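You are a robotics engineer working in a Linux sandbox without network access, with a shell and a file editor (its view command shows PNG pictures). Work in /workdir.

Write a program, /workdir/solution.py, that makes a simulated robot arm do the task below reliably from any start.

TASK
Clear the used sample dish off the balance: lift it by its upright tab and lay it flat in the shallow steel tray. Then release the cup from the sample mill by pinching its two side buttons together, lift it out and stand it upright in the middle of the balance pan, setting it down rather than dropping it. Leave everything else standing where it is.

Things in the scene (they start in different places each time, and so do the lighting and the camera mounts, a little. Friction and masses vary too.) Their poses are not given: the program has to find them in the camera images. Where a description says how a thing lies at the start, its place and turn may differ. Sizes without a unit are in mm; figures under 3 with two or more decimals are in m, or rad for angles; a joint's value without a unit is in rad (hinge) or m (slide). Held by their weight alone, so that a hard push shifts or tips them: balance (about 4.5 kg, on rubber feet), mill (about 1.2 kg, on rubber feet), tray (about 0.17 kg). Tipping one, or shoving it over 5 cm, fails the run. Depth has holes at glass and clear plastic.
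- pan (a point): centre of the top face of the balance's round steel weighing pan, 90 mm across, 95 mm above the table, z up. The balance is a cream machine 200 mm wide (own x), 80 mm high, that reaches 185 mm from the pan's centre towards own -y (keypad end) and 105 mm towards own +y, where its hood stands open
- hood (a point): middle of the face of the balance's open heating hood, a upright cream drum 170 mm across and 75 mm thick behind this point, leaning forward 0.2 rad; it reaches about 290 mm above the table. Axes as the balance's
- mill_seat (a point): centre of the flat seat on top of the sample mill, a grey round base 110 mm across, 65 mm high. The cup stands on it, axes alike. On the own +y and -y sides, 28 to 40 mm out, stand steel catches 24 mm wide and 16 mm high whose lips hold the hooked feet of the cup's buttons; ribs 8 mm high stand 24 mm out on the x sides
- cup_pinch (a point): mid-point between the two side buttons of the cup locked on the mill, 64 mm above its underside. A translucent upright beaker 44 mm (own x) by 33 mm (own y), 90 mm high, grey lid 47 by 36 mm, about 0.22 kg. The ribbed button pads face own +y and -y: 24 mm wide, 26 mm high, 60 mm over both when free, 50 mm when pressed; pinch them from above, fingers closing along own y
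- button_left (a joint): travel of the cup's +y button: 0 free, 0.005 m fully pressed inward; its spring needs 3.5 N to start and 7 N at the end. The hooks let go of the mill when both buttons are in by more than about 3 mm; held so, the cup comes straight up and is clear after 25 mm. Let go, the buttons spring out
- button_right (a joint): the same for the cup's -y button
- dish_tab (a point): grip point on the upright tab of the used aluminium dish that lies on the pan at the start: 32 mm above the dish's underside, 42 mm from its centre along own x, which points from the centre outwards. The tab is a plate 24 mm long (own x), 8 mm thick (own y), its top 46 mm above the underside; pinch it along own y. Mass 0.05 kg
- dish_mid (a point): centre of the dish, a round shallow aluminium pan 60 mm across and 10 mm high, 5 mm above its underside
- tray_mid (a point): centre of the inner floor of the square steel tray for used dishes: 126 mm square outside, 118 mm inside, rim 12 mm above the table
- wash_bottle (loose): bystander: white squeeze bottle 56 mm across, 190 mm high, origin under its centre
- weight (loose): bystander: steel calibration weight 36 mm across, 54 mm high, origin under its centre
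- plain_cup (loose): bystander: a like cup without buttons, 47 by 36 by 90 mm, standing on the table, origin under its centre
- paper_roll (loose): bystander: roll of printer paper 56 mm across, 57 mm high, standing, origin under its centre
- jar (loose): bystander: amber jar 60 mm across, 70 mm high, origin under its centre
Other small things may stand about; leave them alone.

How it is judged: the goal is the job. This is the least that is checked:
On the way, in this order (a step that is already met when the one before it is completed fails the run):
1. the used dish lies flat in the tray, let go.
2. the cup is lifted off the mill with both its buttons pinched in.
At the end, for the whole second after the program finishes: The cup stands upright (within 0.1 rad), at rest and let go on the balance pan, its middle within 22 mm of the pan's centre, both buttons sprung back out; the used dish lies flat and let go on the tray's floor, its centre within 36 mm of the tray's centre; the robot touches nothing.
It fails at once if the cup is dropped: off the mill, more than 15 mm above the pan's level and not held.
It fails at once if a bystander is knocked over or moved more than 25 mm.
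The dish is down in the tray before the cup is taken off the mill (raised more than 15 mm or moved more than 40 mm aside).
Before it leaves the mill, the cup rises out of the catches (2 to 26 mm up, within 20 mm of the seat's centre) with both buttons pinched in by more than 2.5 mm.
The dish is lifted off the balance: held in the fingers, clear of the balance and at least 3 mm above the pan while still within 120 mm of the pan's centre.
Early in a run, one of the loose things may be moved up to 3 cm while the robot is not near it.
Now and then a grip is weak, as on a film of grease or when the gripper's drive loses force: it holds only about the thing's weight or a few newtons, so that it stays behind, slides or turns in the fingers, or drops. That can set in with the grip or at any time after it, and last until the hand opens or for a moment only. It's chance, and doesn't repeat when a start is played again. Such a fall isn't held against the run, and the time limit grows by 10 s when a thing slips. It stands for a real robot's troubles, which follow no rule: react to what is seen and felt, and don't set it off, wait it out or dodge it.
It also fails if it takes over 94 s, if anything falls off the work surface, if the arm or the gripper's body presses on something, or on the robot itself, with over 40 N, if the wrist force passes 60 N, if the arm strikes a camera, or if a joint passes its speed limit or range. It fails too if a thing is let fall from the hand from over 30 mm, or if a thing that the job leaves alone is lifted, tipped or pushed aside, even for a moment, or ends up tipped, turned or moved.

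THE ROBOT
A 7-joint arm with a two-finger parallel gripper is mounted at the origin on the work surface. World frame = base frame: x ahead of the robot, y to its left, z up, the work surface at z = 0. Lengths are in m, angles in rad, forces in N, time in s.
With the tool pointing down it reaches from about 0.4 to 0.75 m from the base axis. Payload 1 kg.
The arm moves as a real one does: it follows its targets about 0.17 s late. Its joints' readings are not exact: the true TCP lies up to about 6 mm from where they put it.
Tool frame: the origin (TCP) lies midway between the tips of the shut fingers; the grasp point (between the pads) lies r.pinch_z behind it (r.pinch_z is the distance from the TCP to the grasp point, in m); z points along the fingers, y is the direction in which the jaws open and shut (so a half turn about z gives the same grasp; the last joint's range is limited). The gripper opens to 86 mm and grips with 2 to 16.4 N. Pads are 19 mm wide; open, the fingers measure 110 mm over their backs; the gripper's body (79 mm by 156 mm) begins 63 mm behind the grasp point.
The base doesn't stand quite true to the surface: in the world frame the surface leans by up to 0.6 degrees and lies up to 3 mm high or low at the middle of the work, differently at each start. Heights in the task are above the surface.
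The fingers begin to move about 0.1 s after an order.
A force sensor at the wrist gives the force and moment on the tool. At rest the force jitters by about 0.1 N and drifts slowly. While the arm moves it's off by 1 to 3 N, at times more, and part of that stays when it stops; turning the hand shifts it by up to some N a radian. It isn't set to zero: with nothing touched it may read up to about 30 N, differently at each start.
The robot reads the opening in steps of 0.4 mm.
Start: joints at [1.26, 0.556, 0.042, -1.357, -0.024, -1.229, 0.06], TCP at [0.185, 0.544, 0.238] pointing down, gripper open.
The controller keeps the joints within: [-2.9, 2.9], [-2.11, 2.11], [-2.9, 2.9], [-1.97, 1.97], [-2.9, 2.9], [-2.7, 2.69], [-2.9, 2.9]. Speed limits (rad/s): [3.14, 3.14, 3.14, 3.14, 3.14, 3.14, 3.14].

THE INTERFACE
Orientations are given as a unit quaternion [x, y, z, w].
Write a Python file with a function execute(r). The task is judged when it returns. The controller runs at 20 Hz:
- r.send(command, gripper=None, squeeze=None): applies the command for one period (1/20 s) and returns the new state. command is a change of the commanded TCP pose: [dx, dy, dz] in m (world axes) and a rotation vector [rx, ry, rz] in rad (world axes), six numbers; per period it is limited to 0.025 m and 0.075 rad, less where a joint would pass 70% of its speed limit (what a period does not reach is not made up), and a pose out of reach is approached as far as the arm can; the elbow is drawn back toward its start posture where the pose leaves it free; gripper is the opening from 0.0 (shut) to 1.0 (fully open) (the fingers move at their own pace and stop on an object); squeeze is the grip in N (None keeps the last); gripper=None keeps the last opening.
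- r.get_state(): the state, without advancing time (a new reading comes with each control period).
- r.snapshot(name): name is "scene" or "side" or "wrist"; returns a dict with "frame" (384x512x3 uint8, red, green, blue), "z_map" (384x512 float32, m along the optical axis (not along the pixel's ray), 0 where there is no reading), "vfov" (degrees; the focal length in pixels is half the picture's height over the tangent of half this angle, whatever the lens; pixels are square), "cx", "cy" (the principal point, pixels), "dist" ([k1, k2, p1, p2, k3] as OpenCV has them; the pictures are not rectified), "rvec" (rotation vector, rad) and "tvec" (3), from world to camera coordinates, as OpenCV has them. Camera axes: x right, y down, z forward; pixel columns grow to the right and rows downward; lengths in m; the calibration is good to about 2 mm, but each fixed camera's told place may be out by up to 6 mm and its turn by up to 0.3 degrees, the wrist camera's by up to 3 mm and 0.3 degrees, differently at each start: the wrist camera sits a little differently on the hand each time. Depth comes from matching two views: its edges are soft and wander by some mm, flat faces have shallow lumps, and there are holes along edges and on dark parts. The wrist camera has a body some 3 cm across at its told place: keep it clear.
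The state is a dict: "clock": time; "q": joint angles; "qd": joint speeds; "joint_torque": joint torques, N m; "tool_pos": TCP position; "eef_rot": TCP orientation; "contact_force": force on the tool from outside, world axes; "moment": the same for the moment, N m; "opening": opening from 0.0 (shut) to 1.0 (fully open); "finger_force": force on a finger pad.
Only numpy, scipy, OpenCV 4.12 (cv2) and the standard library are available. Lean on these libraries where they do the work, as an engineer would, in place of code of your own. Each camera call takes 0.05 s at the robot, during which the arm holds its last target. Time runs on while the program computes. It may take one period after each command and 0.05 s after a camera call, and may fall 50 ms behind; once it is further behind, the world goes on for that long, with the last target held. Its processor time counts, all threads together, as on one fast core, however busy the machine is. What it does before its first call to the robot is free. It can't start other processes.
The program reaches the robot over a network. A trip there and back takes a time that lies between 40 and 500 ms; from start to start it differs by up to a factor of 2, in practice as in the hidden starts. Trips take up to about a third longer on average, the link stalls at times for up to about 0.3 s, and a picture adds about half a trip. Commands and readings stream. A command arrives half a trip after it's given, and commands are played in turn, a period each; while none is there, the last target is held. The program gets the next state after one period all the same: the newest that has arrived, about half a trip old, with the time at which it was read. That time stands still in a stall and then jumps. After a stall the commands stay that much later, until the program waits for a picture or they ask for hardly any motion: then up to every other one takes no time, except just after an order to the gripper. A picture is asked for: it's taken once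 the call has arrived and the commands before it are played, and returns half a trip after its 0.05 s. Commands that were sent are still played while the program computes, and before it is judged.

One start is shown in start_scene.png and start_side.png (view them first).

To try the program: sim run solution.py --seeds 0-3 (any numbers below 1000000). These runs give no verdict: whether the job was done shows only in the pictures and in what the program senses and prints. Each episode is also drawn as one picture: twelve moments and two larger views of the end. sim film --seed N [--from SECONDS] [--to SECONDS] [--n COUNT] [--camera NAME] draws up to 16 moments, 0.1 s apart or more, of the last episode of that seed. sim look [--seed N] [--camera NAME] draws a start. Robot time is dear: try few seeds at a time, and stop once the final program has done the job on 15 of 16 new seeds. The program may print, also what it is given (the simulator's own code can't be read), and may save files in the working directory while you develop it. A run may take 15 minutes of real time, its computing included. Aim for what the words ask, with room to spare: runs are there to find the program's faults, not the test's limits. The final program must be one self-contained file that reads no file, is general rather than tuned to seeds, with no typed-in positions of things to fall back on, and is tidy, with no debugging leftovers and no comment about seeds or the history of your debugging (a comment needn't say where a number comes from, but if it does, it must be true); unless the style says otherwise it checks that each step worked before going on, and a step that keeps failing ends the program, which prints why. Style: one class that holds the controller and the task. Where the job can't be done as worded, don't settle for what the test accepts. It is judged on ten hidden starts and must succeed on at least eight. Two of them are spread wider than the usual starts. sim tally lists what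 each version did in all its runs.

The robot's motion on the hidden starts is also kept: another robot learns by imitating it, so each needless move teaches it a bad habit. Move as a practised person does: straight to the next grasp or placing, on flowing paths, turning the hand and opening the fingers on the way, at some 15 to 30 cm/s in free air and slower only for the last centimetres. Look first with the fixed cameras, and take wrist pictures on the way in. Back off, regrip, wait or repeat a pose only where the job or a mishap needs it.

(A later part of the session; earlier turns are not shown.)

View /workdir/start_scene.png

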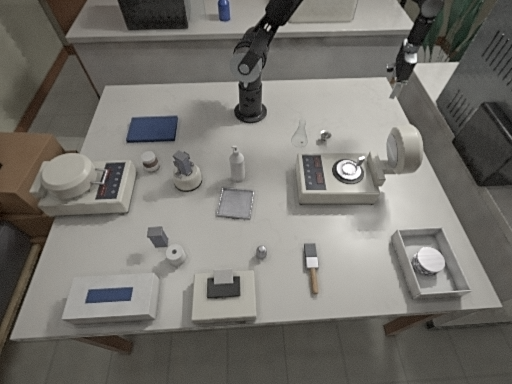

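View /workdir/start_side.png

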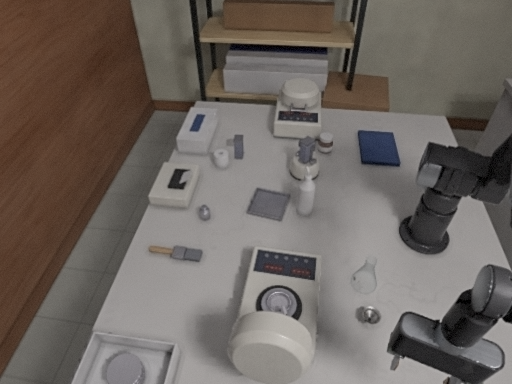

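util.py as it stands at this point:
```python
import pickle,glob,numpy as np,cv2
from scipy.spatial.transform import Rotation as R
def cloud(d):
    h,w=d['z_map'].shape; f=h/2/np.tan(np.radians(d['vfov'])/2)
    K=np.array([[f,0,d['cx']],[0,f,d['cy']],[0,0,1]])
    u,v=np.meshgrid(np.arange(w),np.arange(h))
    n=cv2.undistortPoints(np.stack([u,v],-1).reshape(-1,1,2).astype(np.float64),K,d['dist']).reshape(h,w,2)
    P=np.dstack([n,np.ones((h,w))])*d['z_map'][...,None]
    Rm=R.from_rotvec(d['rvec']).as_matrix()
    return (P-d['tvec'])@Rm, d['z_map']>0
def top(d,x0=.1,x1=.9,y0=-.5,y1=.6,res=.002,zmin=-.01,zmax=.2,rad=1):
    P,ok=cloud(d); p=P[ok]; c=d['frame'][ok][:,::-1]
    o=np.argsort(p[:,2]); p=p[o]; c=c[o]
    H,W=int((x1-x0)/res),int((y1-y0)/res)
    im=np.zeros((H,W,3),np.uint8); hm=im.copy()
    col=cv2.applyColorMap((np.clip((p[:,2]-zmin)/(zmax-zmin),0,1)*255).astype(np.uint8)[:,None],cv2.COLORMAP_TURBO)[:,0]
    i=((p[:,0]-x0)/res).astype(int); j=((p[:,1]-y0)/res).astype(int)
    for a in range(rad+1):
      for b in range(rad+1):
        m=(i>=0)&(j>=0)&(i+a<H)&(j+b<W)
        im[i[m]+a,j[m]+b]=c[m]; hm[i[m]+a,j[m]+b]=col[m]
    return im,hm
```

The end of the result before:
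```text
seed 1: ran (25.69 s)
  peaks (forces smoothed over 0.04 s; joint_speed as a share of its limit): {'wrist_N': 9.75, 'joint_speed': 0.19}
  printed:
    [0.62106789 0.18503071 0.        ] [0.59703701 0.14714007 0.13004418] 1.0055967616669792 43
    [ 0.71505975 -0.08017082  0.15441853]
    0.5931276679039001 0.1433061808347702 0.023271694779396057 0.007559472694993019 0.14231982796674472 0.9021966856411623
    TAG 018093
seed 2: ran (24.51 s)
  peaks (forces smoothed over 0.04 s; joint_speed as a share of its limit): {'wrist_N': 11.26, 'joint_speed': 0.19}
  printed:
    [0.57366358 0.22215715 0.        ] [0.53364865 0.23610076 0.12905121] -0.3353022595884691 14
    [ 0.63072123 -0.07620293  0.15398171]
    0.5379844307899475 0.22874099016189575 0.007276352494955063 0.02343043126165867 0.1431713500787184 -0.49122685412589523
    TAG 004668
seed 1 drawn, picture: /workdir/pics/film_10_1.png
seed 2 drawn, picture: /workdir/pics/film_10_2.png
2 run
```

```bash
cd /workdir; cat > v6.py <<'E'
from util import *
import sys
rows=[]
for t in sys.argv[1:]:
    D=pickle.load(open(f'data/r_{t}.pkl','rb'))
    w=[p for p in D['pics'] if p[0]=='wrist'][1:]
    for i in(0,3,5):
        d=w[i][1];z=d['z_map']
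        rows.append(np.vstack([d['frame'][...,::-1],cv2.applyColorMap((np.clip((z-.1)/.2,0,1)*255).astype(np.uint8),cv2.COLORMAP_TURBO)]))
cv2.imwrite('m.png',np.vstack([np.hstack(rows[i:i+3]) for i in range(0,len(rows),3)]))
D=pickle.load(open(f'data/r_{sys.argv[1]}.pkl','rb'));c=D['s0']['tool_pos'].copy()
np.set_printoptions(precision=1,suppress=True,linewidth=200)
for i,(a,g,q,s) in enumerate(D['log']):
    c+=a[:3]
    if i%2==0:print(i,'%.2f'%s['clock'],g,c*1e3,(s['tool_pos']-c)*1e3,s['contact_force']-D['s0']['contact_force'],'%.1f %.1f'%(s['opening']*86,s['finger_force']),[p[0] for p in D['pics'] if p[3] in(i,i-1)])
E
python3 v6.py 018093 004668
```

View /workdir/m.png

View /workdir/pics/film_10_2.png

```text
0 0.93 None [183.9 544.6 238.2] [-0.1  0.3  0.1] [-0.1  0.3 -0. ] 85.9 0.0 ['scene', 'side', 'wrist']
2 1.03 None [184.9 542.7 238.2] [-1.3  2.2  0.1] [-0.1  0.2  0.1] 85.9 0.0 []
4 1.13 None [186.9 539.1 238.3] [-3.1  5.8 -0. ] [-0.1  0.1  0.1] 85.9 0.0 []
6 1.22 None [189.9 533.9 238.5] [-6.1 11.  -0.2] [-0.1  0.2  0.1] 85.9 0.0 []
8 1.31 None [193.6 527.1 238.7] [-9.9 17.8  0.4] [-0.2  0.1  0.4] 85.9 0.0 []
10 1.43 None [198.2 518.9 238.9] [-13.4  24.7   1.7] [ 0.7  0.9 -0.4] 85.9 0.0 []
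12 1.52 None [203.5 509.5 239.1] [-16.1  29.4   0.7] [-0.2  0.1  0.1] 85.9 0.0 []
14 1.63 None [209.4 498.8 239.4] [-16.1  31.7   0.3] [-0.4  1.  -0.5] 85.9 0.0 []
16 1.73 None [216.  487.  239.7] [-18.6  36.4   0.1] [-0.6  0.1 -0. ] 85.9 0.0 []
18 1.79 None [223.1 474.2 240.1] [-22.8  43.7  -0.3] [-1.   1.1  0.3] 85.9 0.0 []
20 1.93 None [230.7 460.6 240.4] [-22.7  43.5  -0.4] [ 0.9  0.8 -0.2] 85.9 0.0 []
22 2.02 None [238.7 446.2 240.8] [-24.9  47.6  -0.5] [-0.3  0.3 -0.3] 85.9 0.0 []
24 2.13 None [247.1 431.2 241.2] [-26.   49.5  -0.6] [-1.1  1.4 -0.3] 85.9 0.0 []
26 2.23 None [255.8 415.6 241.6] [-27.4  52.   -0.7] [ 1.4  0.7 -0.5] 85.9 0.0 []
28 2.33 None [264.8 399.5 242. ] [-28.6  54.1  -0.7] [-0.   0.2  0.3] 85.9 0.0 []
30 2.42 None [273.9 383.2 242.5] [-30.9  58.3  -0.8] [-0.1 -0.4  0.6] 85.9 0.0 []
32 2.53 None [283.1 366.6 242.9] [-30.2  57.1  -0.8] [-0.5  1.1  0.2] 85.9 0.0 []
34 2.63 None [292.4 349.9 243.3] [-31.1  58.8  -0.8] [0.1 0.5 0.5] 85.9 0.0 []
36 2.73 None [301.7 333.2 243.8] [-31.8  59.9  -1. ] [-0.4 -0.1  0.6] 85.9 0.0 []
38 2.83 None [311.  316.7 244.2] [-32.6  61.5  -1. ] [-0.2 -0.   0.5] 85.9 0.0 []
40 2.93 None [320.1 300.3 244.7] [-31.7  59.9  -1. ] [-0.7  0.3  0.8] 85.9 0.0 []
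42 3.02 None [329.  284.3 245.1] [-32.2  60.7  -0.9] [ 0.2 -0.5  0.1] 85.9 0.0 []
44 3.13 None [337.7 268.7 245.5] [-30.9  58.2  -0.8] [-0.8  0.2  0.6] 85.9 0.0 []
46 3.23 None [346.1 253.6 245.9] [-30.9  58.2  -0.7] [ 0.9  0.5 -0.8] 85.9 0.0 []
48 3.33 None [354.1 239.2 246.3] [-29.8  56.3  -0.6] [-0.4  0.6 -0.5] 85.9 0.0 []
50 3.43 None [361.7 225.6 246.6] [-27.9  52.7  -0.5] [ 0.4 -0.   0.6] 85.9 0.0 []
52 3.53 None [368.8 212.8 247. ] [-26.5  50.1  -0.4] [-1.9  0.2 -0.4] 85.9 0.0 []
54 3.62 None [375.4 201.1 247.3] [-25.6  48.3  -0.3] [ 0.2 -0.2 -1.3] 85.9 0.0 []
56 3.72 None [381.4 190.4 247.6] [-24.3  46.   -0.3] [ 0.1  0.2 -0.1] 85.9 0.0 []
58 3.83 None [386.7 180.9 247.8] [-21.4  40.9  -0.2] [ 0.2  0.  -0.5] 85.9 0.0 []
60 3.92 None [391.2 172.7 248. ] [-19.4  36.6  -0.1] [-0.9  0.1 -1.1] 85.9 0.0 []
62 4.03 None [395.  165.9 248.2] [-17.   30.6  -0. ] [-0.1  1.  -0.6] 85.9 0.0 []
64 4.13 None [397.9 160.7 248.3] [-15.4  25.1   0.3] [-0.2  0.1 -0. ] 85.9 0.0 []
66 4.23 None [399.9 157.1 248.4] [-11.3  20.4   0.8] [ 0.3 -0.3 -0.4] 85.9 0.0 []
68 4.33 None [400.9 155.3 248.5] [-8.2 15.5  0.4] [-0.  0. -0.] 85.9 0.0 []
70 4.42 0.45 [401.6 155.  248.4] [-5.3 10.   0.4] [ 0.1 -0.3  0.2] 85.9 0.0 []
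72 4.53 0.45 [405.4 154.4 247.3] [-5.9  5.1  1.4] [0.2 0.1 0. ] 85.9 0.0 []
74 4.63 0.45 [412.6 153.3 245.4] [-11.4   3.    3.4] [0.5 0.1 0.1] 85.9 0.0 []
76 4.72 0.45 [422.6 151.8 242.7] [-20.4   2.8   6.1] [-0.2  0.1  0.2] 83.7 0.0 []
78 4.83 0.45 [435.  149.9 239.4] [-29.8   2.6   9.2] [-0.4  0.2  0.4] 67.5 0.0 []
80 4.92 0.45 [449.3 147.8 235.5] [-39.3   4.   11.7] [-0.8  0.  -0.3] 51.3 0.0 []
82 5.02 0.45 [464.9 145.5 231.3] [-47.8   6.2  13.8] [-0.6 -0.3  0.8] 40.8 0.0 []
84 5.12 0.45 [481.4 143.  226.9] [-52.9   7.4  15. ] [-0.1 -0.2  0.6] 39.0 0.0 []
86 5.22 0.45 [498.3 140.5 222.4] [-57.1   8.3  16. ] [-0.2  1.   0.2] 38.6 0.0 []
88 5.33 0.45 [515.  137.9 217.9] [-58.1   8.5  16.1] [-1.  -0.3  0. ] 38.6 0.0 []
90 5.43 0.45 [531.1 135.5 213.5] [-58.6   8.7  16. ] [-0.1 -0.2 -0.9] 38.6 0.0 []
92 5.53 0.45 [546.2 133.3 209.5] [-57.3   9.   15.3] [0.3 0.1 0.5] 38.6 0.0 []
94 5.62 0.45 [559.5 131.3 205.9] [-57.1   9.5  14.8] [-0.6  0.9 -0.2] 38.6 0.0 []
96 5.73 0.45 [570.8 129.6 202.9] [-49.2   8.2  12.3] [-0.6  1.   0. ] 38.6 0.0 []
98 5.83 0.45 [579.5 128.3 200.5] [-42.4   7.   10.1] [0.1 0.1 0.1] 38.6 0.0 []
100 5.93 0.45 [585.1 127.4 199. ] [-33.7   5.6   7.4] [-0.1  0.1 -0.2] 38.6 0.0 []
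102 6.03 0.45 [587.  127.1 198.5] [-23.2   3.8   4.1] [ 0.  -0.7  0.8] 38.6 0.0 []
104 6.48 None [587.  127.1 198.5] [0.7 0.  0.2] [-0.1  0.1 -0.2] 38.6 0.0 ['wrist']
106 6.58 None [587.  127.1 198.5] [1.  0.  0.4] [-0.3  0.2  0.1] 38.6 0.0 []
108 6.68 None [587.  127.1 198.5] [1.2 0.  0.4] [-0.3  0.  -0.1] 38.6 0.0 []
110 6.77 None [587.  127.1 198.5] [ 1.3 -0.   0.3] [-0.1 -0.   0.1] 38.6 0.0 []
112 6.87 None [587.  127.1 198.5] [ 1.6 -0.2  0.1] [ 0.   0.3 -0.1] 38.6 0.0 []
114 6.96 None [587.  127.1 198.5] [ 1.9 -0.2 -0. ] [-0.3  0.4  0.1] 38.6 0.0 []
116 7.06 None [587.  127.1 198.5] [ 2.2 -0.2 -0.2] [ 0.   0.1 -0.1] 38.6 0.0 []
118 7.52 None [587.1 127.2 198.3] [ 1.5 -0.5 -0.1] [-0.5  0.1  0.2] 38.6 0.0 ['wrist']
120 7.61 None [587.2 127.5 196.8] [ 1.3 -0.8  1.7] [-0.4  0.2 -0. ] 38.6 0.0 []
122 7.71 None [587.4 128.  194. ] [ 1.  -1.3  4.7] [-0.2  0.1  0.1] 38.6 0.0 []
124 7.83 None [587.7 128.8 190. ] [ 0.8 -2.   8.5] [-0.3  0.3  0.4] 38.6 0.0 []
126 7.92 None [588.  129.8 185.1] [ 0.6 -2.8 12.8] [-0.5 -0.2  0.2] 38.6 0.0 []
128 8.02 None [588.5 130.9 179.4] [ 0.5 -3.5 17.5] [-0.1  0.1  0.6] 38.6 0.0 []
130 8.12 None [588.9 132.2 173.1] [ 0.6 -3.9 22.3] [0.1 0.  0.5] 38.6 0.0 []
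132 8.21 None [589.4 133.5 166.4] [ 0.9 -4.7 25.7] [ 0.   0.7 -0.1] 38.6 0.0 []
134 8.28 None [590.  134.9 159.4] [ 0.1 -5.9 27.1] [-0.9  0.2  0.5] 38.6 0.0 []
136 8.38 None [590.5 136.3 152.4] [-0.1 -6.7 27. ] [-0.4  0.   0.8] 38.6 0.0 []
138 8.52 None [591.  137.6 145.6] [ 0.2 -7.7 24.6] [-0.6 -0.   0.2] 38.6 0.0 []
140 8.62 None [591.5 138.9 139. ] [ 0.1 -6.6 23.4] [0.1 0.6 0. ] 38.6 0.0 []
142 8.72 None [591.9 140.1 133. ] [-0.1 -5.5 22.4] [-0.1  0.  -0.2] 38.6 0.0 []
144 8.81 None [592.3 141.2 127.7] [-0.1 -5.1 22. ] [ 0.2 -0.2  0.1] 38.6 0.0 []
146 8.92 None [592.7 142.  123.2] [-0.  -4.2 19.2] [-1.1  0.3 -0.2] 38.6 0.0 []
148 9.00 None [592.9 142.7 119.8] [ 0.1 -3.9 17.4] [-0.3 -0.2 -0.3] 38.6 0.0 []
150 9.12 None [593.1 143.2 117.6] [ 0.4 -2.9 12.6] [-0.5  0.   0.4] 38.6 0.0 []
152 9.22 None [593.1 143.3 116.8] [ 0.7 -2.1  9. ] [0.  0.1 0.5] 38.6 0.0 []
154 9.32 None [593.1 143.3 116.8] [ 0.9 -1.3  4.9] [-0.4  0.2  0.1] 38.6 0.0 []
156 9.41 None [593.1 143.3 116.8] [ 1.1 -0.9  2.8] [-0.4  0.3 -0.3] 38.6 0.0 []
158 9.50 None [593.1 143.3 116.8] [ 1.3 -0.5  1.4] [-0.1 -0.1 -0.1] 38.6 0.0 []
160 9.62 None [593.1 143.3 116.8] [1.2 0.3 0.7] [-0.3  0.1  0.3] 38.6 0.0 []
162 9.72 None [593.1 143.3 116.8] [1.1 0.9 0.4] [ 0.  -0.   0.4] 38.6 0.0 []
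164 10.18 0.0 [593.1 143.3 116.8] [ 1.  -0.1 -0.6] [-0.1  0.1  0.3] 38.6 0.0 ['wrist']
166 10.27 0.0 [593.1 143.3 116.8] [ 1.1 -0.3 -0.6] [ 0.  -0.1  0.1] 38.6 0.0 []
168 10.38 0.0 [593.1 143.3 116.8] [ 1.1 -0.5 -0.6] [-0.  -0.1  0.1] 37.9 0.0 []
170 10.46 0.0 [593.1 143.3 116.8] [ 1.1 -0.5 -0.7] [-0.1  0.   0.2] 28.9 0.0 []
172 10.58 0.0 [593.1 143.3 116.8] [ 1.2 -0.6 -0.9] [ 1.5 -0.7 -0.1] 7.9 16.9 []
174 10.68 0.0 [593.1 143.3 116.8] [ 1.1 -0.6 -1. ] [-0.3 -0.   1. ] 7.9 16.4 []
176 10.74 0.0 [593.1 143.3 116.8] [ 1.1 -0.6 -1. ] [-0.1  0.   1.5] 7.9 16.4 []
178 10.88 0.0 [593.1 143.3 116.8] [ 1.1 -0.6 -1. ] [ 0.  -0.1  0.7] 7.9 16.4 []
180 10.98 0.0 [593.1 143.3 116.8] [ 0.9 -0.5 -0.9] [ 0.1  0.  -0.2] 7.9 16.4 []
182 11.07 0.0 [593.1 143.3 116.8] [ 0.8 -0.4 -0.8] [-0.1  0.2 -0.4] 7.9 16.4 []
184 11.18 0.0 [593.1 143.3 116.8] [ 1.1 -0.4 -0.2] [ 0.   0.1 -0.4] 7.9 16.4 []
186 11.27 0.0 [593.1 143.3 116.8] [ 1.2 -0.5  0. ] [-0.  -0.1 -0.6] 7.9 16.4 []
188 11.38 0.0 [593.1 143.3 116.8] [ 1.2 -0.5  0.2] [ 0.2 -0.  -0.4] 7.9 16.4 []
190 11.48 0.0 [593.1 143.3 116.8] [ 1.2 -0.5  0.2] [ 0.  -0.1 -0.4] 7.9 16.4 []
192 11.58 0.0 [593.1 143.3 116.8] [ 1.4 -0.4  0.2] [ 0.1 -0.1 -0.5] 7.9 16.4 []
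194 12.03 None [593.1 143.3 117.6] [ 1.3 -0.5 -0.5] [ 0.  -0.2 -0.6] 7.9 16.4 ['wrist']
196 12.12 None [593.1 143.3 119.8] [ 1.3 -0.4 -2.7] [-0.  -0.2 -0.5] 7.9 16.4 []
198 12.22 None [593.1 143.3 123. ] [ 1.4 -0.4 -5.9] [ 0.1 -0.1 -0.5] 7.9 16.4 []
200 12.32 None [593.1 143.3 126.8] [ 1.5 -0.3 -9.1] [ 0.1 -0.3 -0.6] 7.9 16.4 []
202 12.43 None [593.1 143.3 130.8] [  1.2  -0.4 -11.8] [-0.1 -0.2 -0.2] 7.9 16.4 []
204 12.51 None [593.1 143.3 134.6] [  0.1  -0.7 -14. ] [-0.4  0.2  0.2] 7.9 16.4 []
206 12.62 None [593.1 143.3 137.8] [ -1.2  -1.1 -14.1] [-0.5  0.1 -0.5] 7.9 16.4 []
208 12.72 None [593.1 143.3 140. ] [ -0.   -0.8 -11.9] [-0.5 -0.5 -0.1] 7.9 16.4 []
210 12.79 None [593.1 143.3 140.8] [ 0.6 -0.7 -9.7] [-0.5 -0.2 -0.3] 7.9 16.4 []
212 12.93 None [593.1 143.3 140.8] [ 1.  -0.6 -4.8] [ 0.4  0.  -0.1] 7.9 16.4 []
214 13.03 None [593.1 143.3 140.8] [ 1.2 -0.5 -2.1] [-0.5 -0.1 -0.1] 7.9 16.4 []
216 13.12 None [593.1 143.3 140.8] [ 1.3 -0.5 -0.6] [-0.1  0.2 -0.3] 7.9 16.4 []
218 13.22 None [593.1 143.3 140.8] [ 1.2 -0.4 -0.1] [-0.2 -0.1 -0.5] 7.9 16.4 []
220 13.32 None [593.1 143.3 140.8] [ 1.2 -0.4  0. ] [-0.2  0.1 -0.4] 7.9 16.4 []
222 13.42 None [593.1 143.3 140.8] [ 1.3 -0.4  0.1] [-0.2 -0.1 -0.5] 7.9 16.4 []
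224 13.52 None [593.1 143.3 140.8] [ 1.3 -0.4  0.2] [-0.2  0.2 -0.3] 7.9 16.4 []
226 13.95 None [593.1 143.3 140.6] [ 1.7 -0.3  0.8] [-0.2  0.1 -0.6] 7.9 16.4 ['wrist']
228 14.06 None [593.1 143.3 138.9] [ 1.7 -0.3  2.5] [-0.1  0.1 -0.7] 7.9 16.4 []
230 14.12 None [593.1 143.3 135.9] [ 1.7 -0.3  5.4] [-0.   0.2 -0.6] 7.9 16.4 []
232 14.26 None [593.1 143.3 132.3] [ 1.7 -0.3  9.1] [-0.2 -0.1 -0.5] 7.9 16.4 []
234 14.32 None [593.1 143.3 128.4] [ 1.7 -0.4 13. ] [-0.3  0.  -0.6] 7.9 16.4 []
236 14.46 None [593.1 143.3 124.7] [ 3.9  0.2 16.6] [-0.1  0.6 -0.7] 7.9 16.4 []
238 14.56 None [593.1 143.3 121.8] [ 3.7  0.2 17.7] [-0.4  0.5 -0.2] 7.9 16.4 []
240 14.65 None [593.1 143.3 120.1] [ 2.9 -0.  14.4] [-0.1 -0.2 -0.2] 7.9 16.4 []
242 14.76 None [593.1 143.3 119.8] [ 1.9 -0.3  8.8] [ 0.2  0.2 -0.6] 7.9 16.4 []
244 14.84 None [593.1 143.3 119.6] [ 1.7 -0.3  5.7] [-0.   0.3 -0.1] 7.9 16.4 []
246 14.95 None [593.1 143.3 119.3] [ 1.4 -0.4  2.9] [-0.5 -0.1 -0.6] 7.9 16.4 []
248 15.05 None [593.1 143.3 118.9] [ 1.4 -0.4  2. ] [-0.3  0.1 -0.4] 7.9 16.4 []
250 15.16 None [593.1 143.3 118.3] [ 1.6 -0.3  2.1] [-0.2 -0.2 -0.2] 7.9 16.4 []
252 15.23 None [593.1 143.3 117.7] [ 1.5 -0.3  2.4] [-0.4 -0.1 -0.3] 7.9 16.4 []
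254 15.33 None [593.1 143.3 117. ] [ 1.5 -0.5  2.7] [-0.2 -0.2 -0.5] 7.9 16.4 []
256 15.45 None [593.1 143.3 116.3] [ 1.4 -0.5  2.7] [-0.2 -0.3 -0.3] 7.9 16.4 []
258 15.53 None [593.1 143.3 115.6] [ 1.4 -0.4  2.9] [-0.2 -0.  -0.4] 7.9 16.4 []
260 15.64 None [593.1 143.3 115. ] [ 1.4 -0.4  2.9] [-0.4 -0.2 -0.6] 7.9 16.4 []
262 15.74 None [593.1 143.3 114.3] [ 1.3 -0.4  2.8] [-0.3  0.2 -0.6] 7.9 16.4 []
264 15.85 None [593.1 143.3 113.8] [ 1.4 -0.4  2.8] [-0.4  0.  -0.3] 7.9 16.4 []
266 15.95 None [593.1 143.3 113.3] [ 1.4 -0.4  2.6] [-0.4 -0.1 -0.4] 7.9 16.4 []
268 16.06 None [593.1 143.3 113. ] [ 1.6 -0.4  2.8] [-0.9 -0.3  1.7] 7.9 16.4 []
270 16.16 None [593.1 143.3 112.8] [ 1.6 -0.4  2.9] [-1.6 -0.2  3.8] 7.9 16.4 []
272 16.25 None [593.1 143.3 112.8] [ 1.8 -0.5  2.9] [-2.1 -0.3  6. ] 7.9 16.4 []
274 16.36 None [593.1 143.3 112.8] [ 1.9 -0.5  2.9] [-2.5 -0.3  7.5] 7.9 16.4 []
276 16.45 None [593.1 143.3 112.8] [ 2.  -0.5  2.8] [-2.7 -0.3  8.3] 7.9 16.4 []
278 16.56 None [593.1 143.3 112.8] [ 2.  -0.5  2.8] [-2.8 -0.4  8.4] 7.9 16.4 []
280 16.66 None [593.1 143.3 112.8] [ 2.  -0.5  2.8] [-2.8 -0.2  8.8] 7.9 16.4 []
282 16.73 None [593.1 143.3 112.8] [ 2.  -0.5  2.8] [-2.9 -0.4  9. ] 7.9 16.4 []
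284 16.82 None [593.1 143.3 112.8] [ 2.  -0.5  2.8] [-3.  -0.4  8.9] 7.9 16.4 []
286 16.95 None [593.1 143.3 112.8] [ 2.  -0.5  2.8] [-3.1 -0.4  9.2] 7.9 16.4 []
288 17.05 None [593.1 143.3 113.3] [ 2.  -0.5  2.3] [-3.  -0.4  9.3] 7.9 16.4 []
290 17.16 None [593.1 143.3 114.5] [ 2.1 -0.5  1.1] [-3.  -0.3  9.4] 7.9 16.4 []
292 17.25 None [593.1 143.3 115.8] [ 2.  -0.5 -0.2] [-3.  -0.3  9.3] 7.9 16.4 []
294 17.34 None [593.1 143.3 116.7] [ 2.  -0.5 -1.1] [-3.2 -0.4  9.3] 7.9 16.4 []
296 17.43 0.45 [593.1 143.3 116.8] [ 2.  -0.5 -1.2] [-3.2 -0.3  9.4] 7.9 16.4 []
298 17.52 0.45 [593.1 143.3 116.8] [ 2.  -0.5 -1.2] [-2.8 -0.3  9.3] 7.9 16.4 []
300 17.64 0.45 [593.1 143.3 116.8] [ 2.  -0.5 -1.2] [-2.  -0.1  8.7] 7.9 16.4 []
302 17.75 0.45 [593.1 143.3 116.8] [ 1.2 -0.5 -2.8] [-1.   0.2  1. ] 11.9 0.0 []
304 17.85 0.45 [593.1 143.3 116.8] [ 0.9 -0.5 -2.6] [0.4 0.3 0.5] 27.8 0.0 []
306 17.94 0.45 [593.1 143.3 116.8] [ 0.2 -0.6 -3. ] [ 0.2  0.3 -0.2] 37.2 0.0 []
308 18.03 0.45 [593.1 143.3 116.8] [ 0.2 -0.7 -2.8] [-0.1  0.4 -0. ] 38.6 0.0 []
310 18.16 0.45 [593.1 143.3 116.8] [-0.6 -0.7 -3.1] [-0.5 -0.3 -0.4] 38.6 0.0 []
312 18.26 0.45 [593.1 143.3 116.8] [ 0.3 -0.7 -1.8] [ 0.3 -0.1  0.3] 38.6 0.0 []
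314 18.35 0.45 [593.1 143.3 116.8] [ 0.4 -0.6 -1.1] [ 0.1 -0.1  0.2] 38.6 0.0 []
316 18.44 None [593.  143.1 117.4] [ 0.5 -0.4 -1.3] [-0.3  0.   0.4] 38.6 0.0 []
318 18.56 None [592.4 141.8 122. ] [ 1.2  0.7 -5.6] [-0.5 -0.3 -0.1] 38.6 0.0 []
320 18.64 None [591.2 139.4 130.5] [  2.4   3.2 -14. ] [-0.1 -0.2  0.1] 38.6 0.0 []
322 18.76 None [589.6 136.2 142.1] [  3.9   6.4 -25.1] [-0.2 -0.2 -0.1] 38.6 0.0 []
324 18.86 None [587.6 132.2 156. ] [  5.7   9.5 -35.9] [-0.2  0.1  0. ] 38.6 0.0 []
326 18.95 None [585.4 127.9 171.4] [  7.3  12.2 -45.3] [ 0.2  0.  -0.7] 38.6 0.0 []
328 19.05 None [583.1 123.3 187.7] [  8.6  13.9 -51.6] [-0.3  0.3 -0.8] 38.6 0.0 []
330 19.13 None [580.8 118.7 203.9] [  9.8  15.4 -57.5] [-0.5 -0.9 -0.7] 38.6 0.0 []
332 19.24 None [578.7 114.4 219.3] [ 10.   15.5 -57.6] [ 0.7 -0.1 -0.2] 38.6 0.0 []
334 19.35 None [576.7 110.4 233.2] [  9.7  14.9 -54.8] [-0.2  0.  -0.5] 38.6 0.0 []
336 19.45 None [575.1 107.2 244.8] [  9.   13.8 -51.3] [-0.1 -0.5  0.1] 38.6 0.0 []
338 19.55 None [573.9 104.8 253.3] [  8.1  11.3 -44.2] [-0.1 -0.2 -0.5] 38.6 0.0 []
340 19.65 None [573.2 103.5 257.9] [  6.8   8.3 -33.8] [-1.  -0.4  0.4] 38.6 0.0 []
342 19.73 1.0 [573.4 102.9 258.5] [  5.    6.4 -23.6] [-0.4 -0.4  0.1] 38.6 0.0 []
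344 19.84 1.0 [575.6 100.1 258.5] [  1.    6.2 -12.2] [ 0.1 -0.5  0.1] 38.6 0.0 []
346 19.95 1.0 [579.9  94.6 258.5] [-4.3  9.4 -4.5] [-0.2 -0.1  0.2] 38.6 0.0 []
348 20.05 1.0 [585.8  86.9 258.5] [-10.8  16.3  -1.3] [-0.6  0.1  0. ] 40.8 0.0 []
350 20.16 1.0 [593.2  77.3 258.5] [-17.5  24.6   0. ] [-0.6  0.6 -0.1] 57.0 0.0 []
352 20.25 1.0 [601.9  66.1 258.5] [-23.3  33.2   3.4] [-0.3  0.6  0.1] 73.6 0.0 []
354 20.34 1.0 [611.6  53.6 258.5] [-28.1  42.1   4.4] [-0.1  0.6  0.3] 84.1 0.0 []
356 20.46 1.0 [622.   40.1 258.5] [-31.8  44.9   1.9] [ 0.5  0.2 -1.3] 85.9 0.0 []
358 20.54 1.0 [632.9  26.  258.5] [-36.   49.    1.2] [0.1 0.4 0.8] 85.9 0.0 []
360 20.65 1.0 [644.1  11.6 258.5] [-37.6  51.    0.6] [-0.8  0.1 -0.3] 85.9 0.0 []
362 20.76 1.0 [655.3  -2.9 258.5] [-38.1  51.8   0.5] [-0.7 -0.3 -0.5] 85.9 0.0 []
364 20.85 1.0 [666.2 -17.  258.5] [-39.4  53.4   0.4] [-0.9 -0.5 -0.2] 85.9 0.0 []
366 20.96 1.0 [676.6 -30.4 258.5] [-38.   51.6   0.2] [-1.  -0.1 -0.5] 85.9 0.0 []
368 21.04 1.0 [686.3 -42.9 258.5] [-38.4  52.2  -0. ] [-0.6 -0.2  0.5] 85.9 0.0 []
370 21.14 1.0 [694.9 -54.2 258.5] [-36.2  48.8  -0.2] [-0.8  0.4 -1.1] 85.9 0.0 []
372 21.26 1.0 [702.4 -63.8 258.5] [-31.6  40.7  -0.3] [-1.1  0.8 -0.6] 85.9 0.0 []
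374 21.36 1.0 [708.3 -71.5 258.5] [-27.6  34.1  -0.3] [-0.7 -0.5 -0.2] 85.9 0.0 []
376 21.46 1.0 [712.5 -76.9 258.5] [-22.6  28.   -0.7] [-1.   0.3  0.5] 85.9 0.0 []
378 21.55 1.0 [714.8 -79.8 258.5] [-17.3  21.1  -1. ] [-1.4  0.5  0.3] 85.9 0.0 []
380 21.63 None [715.1 -80.2 257.5] [-11.8  13.5  -0.2] [-0.4 -0.4 -0.1] 85.9 0.0 []
382 21.74 None [715.1 -80.2 250.4] [-5.8  5.5  6.5] [-0.9 -0.6  0.5] 85.9 0.0 []
384 21.86 None [715.1 -80.2 238.7] [-1.7 -0.2 17.8] [-1.  -0.2  0.6] 85.9 0.0 []
386 21.96 None [715.1 -80.2 225. ] [ 0.2 -1.5 31.5] [-0.9 -0.1  0. ] 85.9 0.0 []
388 22.06 None [715.1 -80.2 212. ] [ 2.5 -0.6 43.4] [ 0.3 -0.1  0.8] 85.9 0.0 []
390 22.16 None [715.1 -80.2 202.3] [ 2.9 -0.6 44.3] [-0.2  0.4  0.4] 85.9 0.0 []
392 22.26 None [715.1 -80.2 198.5] [ 1.8 -0.  34.8] [ 0.   0.4 -0. ] 85.9 0.0 []
394 22.70 None [715.1 -80.2 198.5] [ 1.7 -0.   1.8] [-1.  -0.1  0.3] 85.9 0.0 ['wrist']
396 22.80 None [715.1 -80.2 198.5] [1.7 0.1 1. ] [-0.9  0.4  0.2] 85.9 0.0 []
398 22.90 None [715.1 -80.2 198.5] [1.6 0.  0.7] [-0.6  0.3  0.4] 85.9 0.0 []
400 23.00 None [715.1 -80.2 198.5] [ 1.2 -1.1  0.3] [-0.8  0.4  0.5] 85.9 0.0 []
402 23.10 None [715.1 -80.2 198.5] [ 1.  -2.  -0.2] [-1.1  0.4  0.2] 85.9 0.0 []
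404 23.19 None [715.1 -80.2 198.5] [ 1.  -1.2 -0.9] [-0.6  0.3  0.1] 85.9 0.0 []
406 23.30 None [715.1 -80.2 198.5] [ 1.1 -0.5 -1.6] [-0.7  0.4  0.3] 85.9 0.0 []
```

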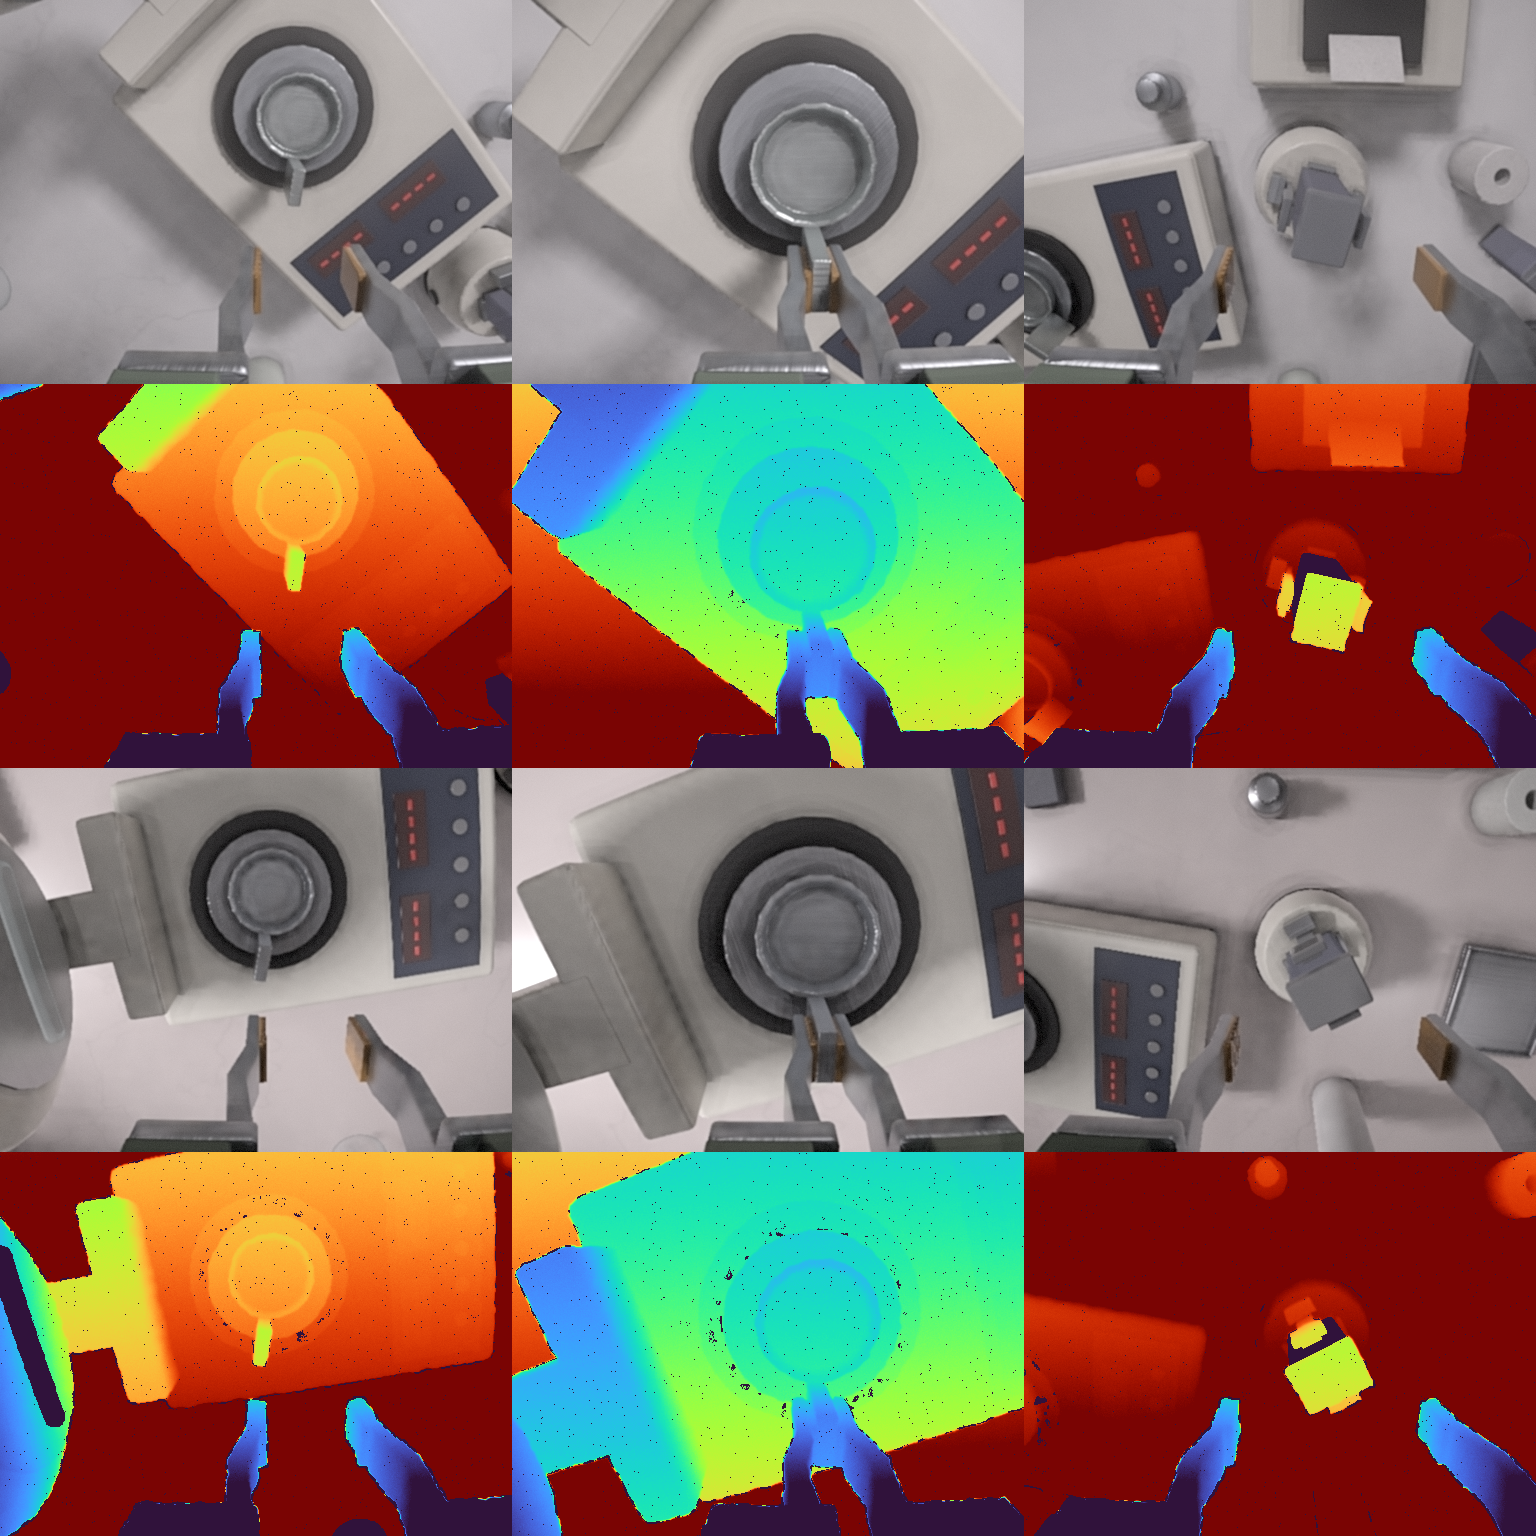

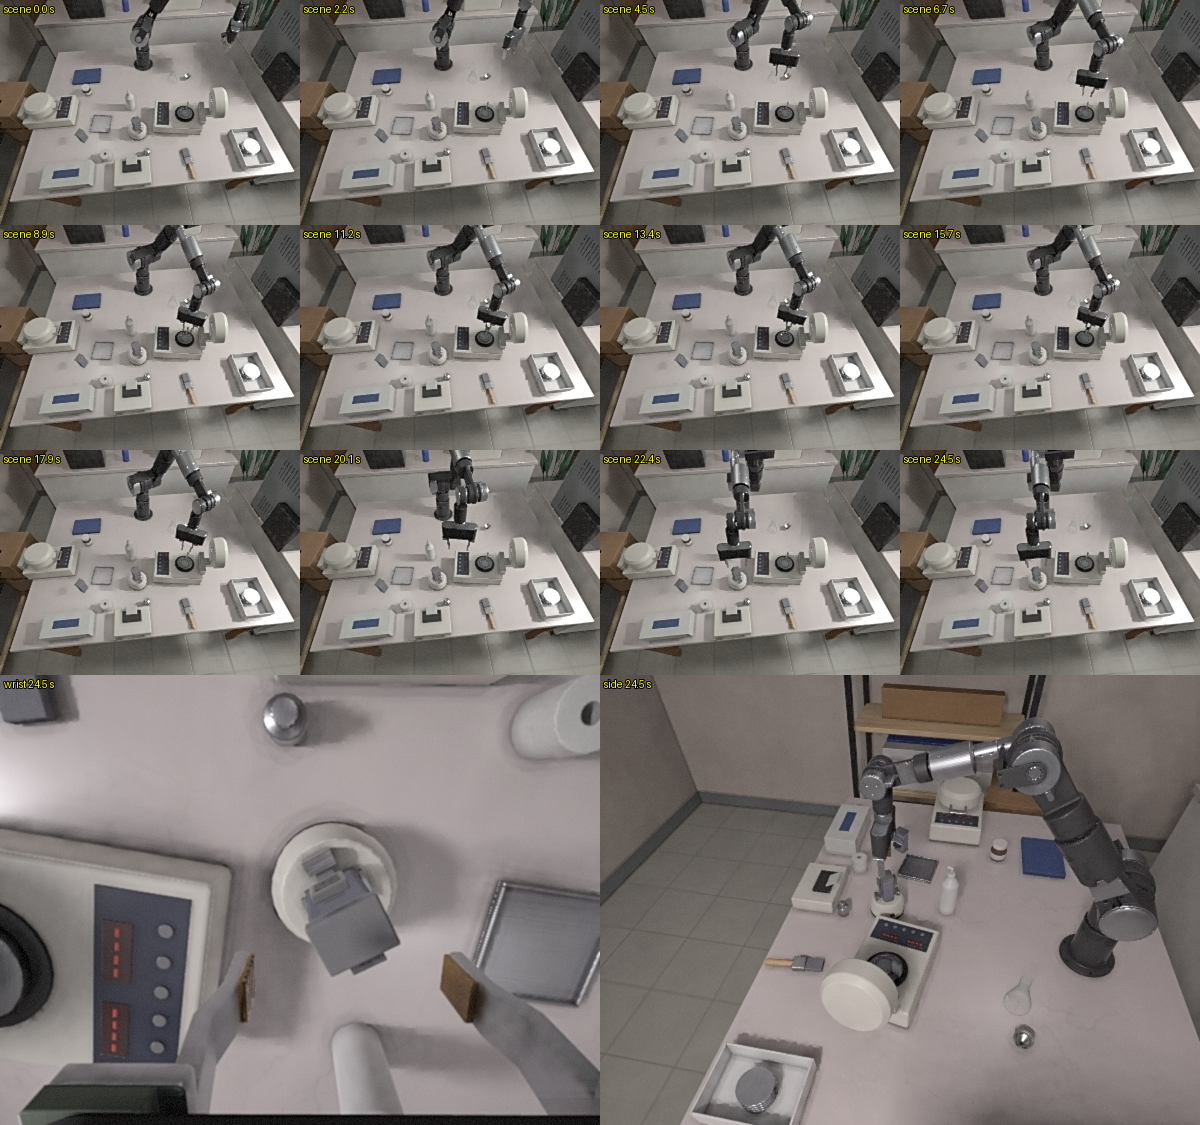

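```bash
cd /workdir; cat > v7.py <<'E'
from util import *
img=np.zeros((1100,1800,3),np.uint8)
def put(a,b,u,v,col):
    i=(v-b*5000).astype(int);j=(u+a*5000).astype(int);m=(i>=0)&(i<1100)&(j>=0)&(j<1800);img[i[m],j[m]]=col
for t,tab,mill,col in(('018093',[.593,.143],[.715,-.08],(0,255,0)),('004668',[.538,.229],[.631,-.076],(0,128,255))):
    D=pickle.load(open(f'data/r_{t}.pkl','rb'))
    w=[p for p in D['pics'] if p[0]=='wrist'][1:]
    for i in(0,1,5,6):
        d=w[i][1];P,ok=cloud(d);P=P[ok];c=tab if i<3 else mill
        q=P[(np.linalg.norm(P[:,:2]-c,axis=1)<.035)&(P[:,2]>.12)&(P[:,2]<.17)];z=np.percentile(q[:,2],90);q=q[abs(q[:,2]-z)<.002]
        (cx,cy),(a,b),an=cv2.minAreaRect(q[:,:2].astype(np.float32));an=np.radians(an+(90 if b>a else 0))
        print(i,np.round([cx*1e3,cy*1e3,np.median(q[:,2])*1e3,a*1e3,b*1e3,np.degrees(an)%180,*q.mean(0)[:2]*1e3],1),np.round(-R.from_rotvec(d['rvec']).as_matrix().T@d['tvec']*1e3,1))
        if i in(1,6):
            an=(an+np.pi/2)%np.pi-np.pi/2
            l=(P-[cx,cy,np.median(q[:,2])])@R.from_euler('z',an).as_matrix();l=l[(abs(l[:,:2])<.11).all(1)&(l[:,2]<.01)]
            if i==1:
                m=abs(l[:,1])<.003;put(l[m,0],l[m,2],200,50,col)
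                m=(l[:,2]>-.039);put(l[m,0],l[m,1],200,750,col)
            else:
                m=abs(l[:,0])<.01;put(l[m,1],l[m,2],1300,50,col)
                m=(l[:,2]>-.06);put(l[m,0],l[m,1],1300,850,col)
for k in range(36):cv2.line(img,(k*50,0),(k*50,1100),(50,50,50));cv2.line(img,(0,k*50),(1800,k*50),(50,50,50))
cv2.imwrite('m.png',img)
E
python3 v7.py
```

View /workdir/m.png

```text
0 [593.3 143.6 141.8  23.5   7.2  51.4 593.5 144.1] [602.4 199.9 343.4]
1 [593.1 143.3 141.8  23.3   7.6  51.7 593.4 143.8] [608.9 199.5 341.5]
5 [709.2 -84.6 155.   35.   44.7 167.  710.3 -84.7] [788.8 -57.  354.6]
6 [709.1 -84.9 155.   35.2  45.8 166.5 710.1 -84.7] [788.5 -58.6 340.2]
0 [538.  228.5 142.8   7.1  23.2 152.5 538.6 228.4] [593.4 212.1 344.9]
1 [538.  228.7 142.6   7.3  23.4 151.9 539.  228.4] [600.4 213.1 343.4]
5 [626.8 -85.7 154.6  35.2  45.1 118.4 627.9 -85.5] [703.9 -55.9 353.3]
6 [627.3 -85.8 154.6  35.5  45.4 117.8 627.8 -85.5] [703.6 -54.4 343.6]
```

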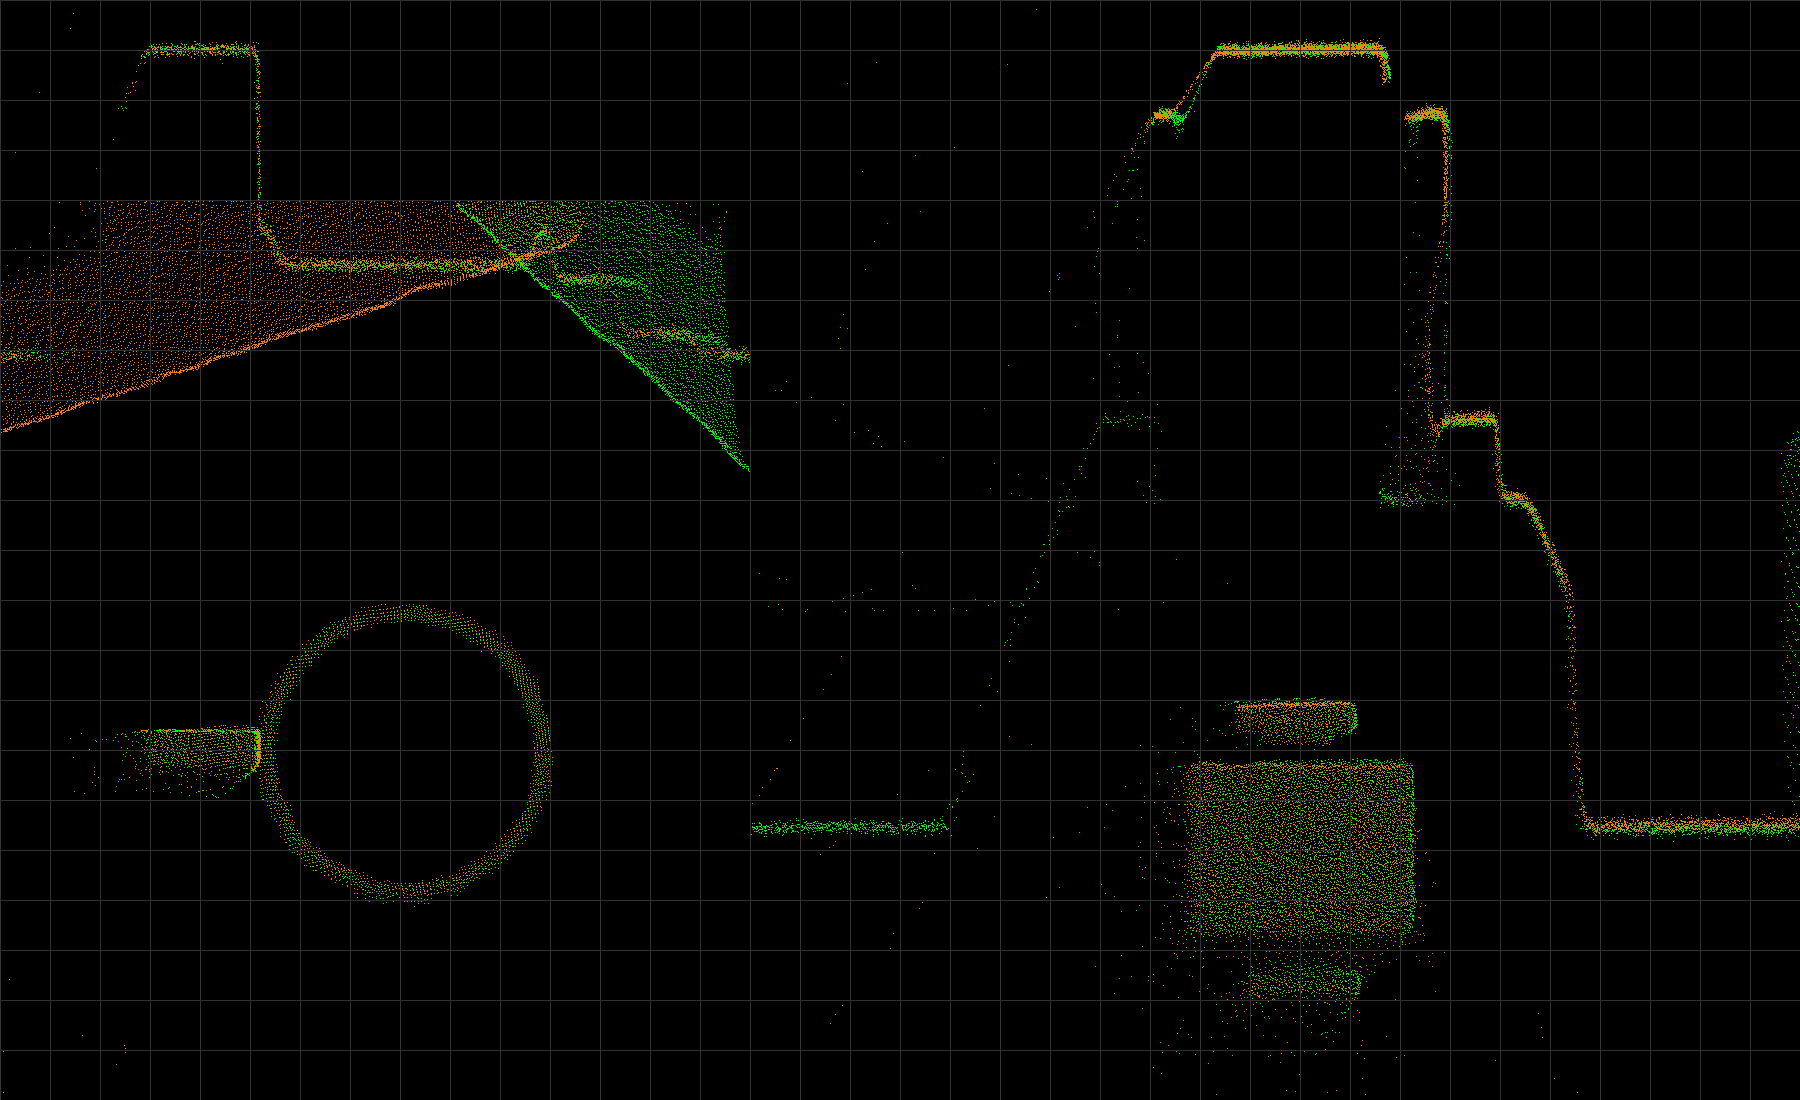

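```bash
cd /workdir; cat > kin.py <<'E'
from util import *
from scipy.optimize import least_squares
S=[l[3] for f in glob.glob('data/r_*') for l in pickle.load(open(f,'rb'))['log'][::5]]
q=np.array([s['q'] for s in S]);p=np.array([s['tool_pos'] for s in S]);Q=R.from_quat([s['eef_rot'] for s in S])
print(q.min(0),q.max(0))
import itertools
best=[]
for sg in itertools.product([1,-1],repeat=4):
    sg=np.array([1,1,1,sg[0],sg[1],sg[2],sg[3]]);Rs=[];c=R.identity(len(q))
    for i,a in enumerate('zyzyzyz'):
        c=c*R.from_euler(a,q[:,i]*sg[i]);Rs.append(c)
    e=(c.inv()*Q);sp=(e*e[0].inv()).magnitude().max()
    if sp<.02:
        print(sg,sp,e[0].as_rotvec())
        cols=[np.tile([0,0,1.],(len(q),1))]+[Rs[i].apply(v) for i,v in((2,[0,0,1]),(2,[1,0,0]),(4,[0,0,1]),(3,[1,0,0]),(5,[0,0,1]),(5,[1,0,0]))]
        A=np.stack(cols,-1).reshape(-1,len(cols));x=np.linalg.lstsq(A,p.ravel(),rcond=None)[0];print(x,np.abs(A@x-p.ravel()).max())
yaw=np.arctan2(*Q.as_matrix()[:,[1,0],0].T);print(np.c_[yaw-np.arctan2(p[:,1],p[:,0]),q[:,6],q[:,3],np.linalg.norm(p[:,:2],axis=1),p[:,2]][::10].round(2))
E
python3 kin.py
```

```text
[-0.14954294  0.30438213 -0.42138124 -1.75995638 -0.08855567 -1.62078402
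 -0.7769455 ] [ 1.2599221   0.93508158  0.13750204 -0.59627487  0.15819889 -0.96503897
  0.94769355]
[ 1  1  1 -1  1 -1  1] 1.0678213914255253e-15 [-2.67039932e-16 -1.28070171e-16 -3.14159265e+00]
[ 4.73380404e+00  4.96152658e-01 -1.84812563e-02  3.41471831e-01
  1.23831929e-02  4.79882465e+00  1.76009922e-03] 0.03756767863724539
[[-0.    0.06 -1.36  0.58  0.24]
 [-0.72  0.66 -1.75  0.41  0.25]
 [-0.73  0.69 -1.38  0.57  0.2 ]
 [-0.89  0.89 -1.44  0.59  0.12]
 [-0.89  0.93 -1.44  0.59  0.14]
 [-0.89  0.94 -1.47  0.59  0.12]
 [-0.89  0.95 -1.47  0.58  0.12]
 [-0.67  0.73 -1.38  0.56  0.26]
 [ 0.12 -0.03 -1.2   0.64  0.2 ]
 [ 0.23 -0.22 -1.68  0.46  0.24]
 [ 0.71 -0.73 -1.59  0.49  0.23]
 [ 0.74 -0.7  -1.34  0.61  0.16]
 [ 0.67 -0.61 -1.37  0.61  0.12]
 [ 0.67 -0.6  -1.37  0.61  0.13]
 [ 0.67 -0.6  -1.38  0.61  0.12]
 [ 0.71 -0.64 -1.33  0.59  0.22]
 [ 0.11 -0.05 -0.62  0.72  0.25]]
```

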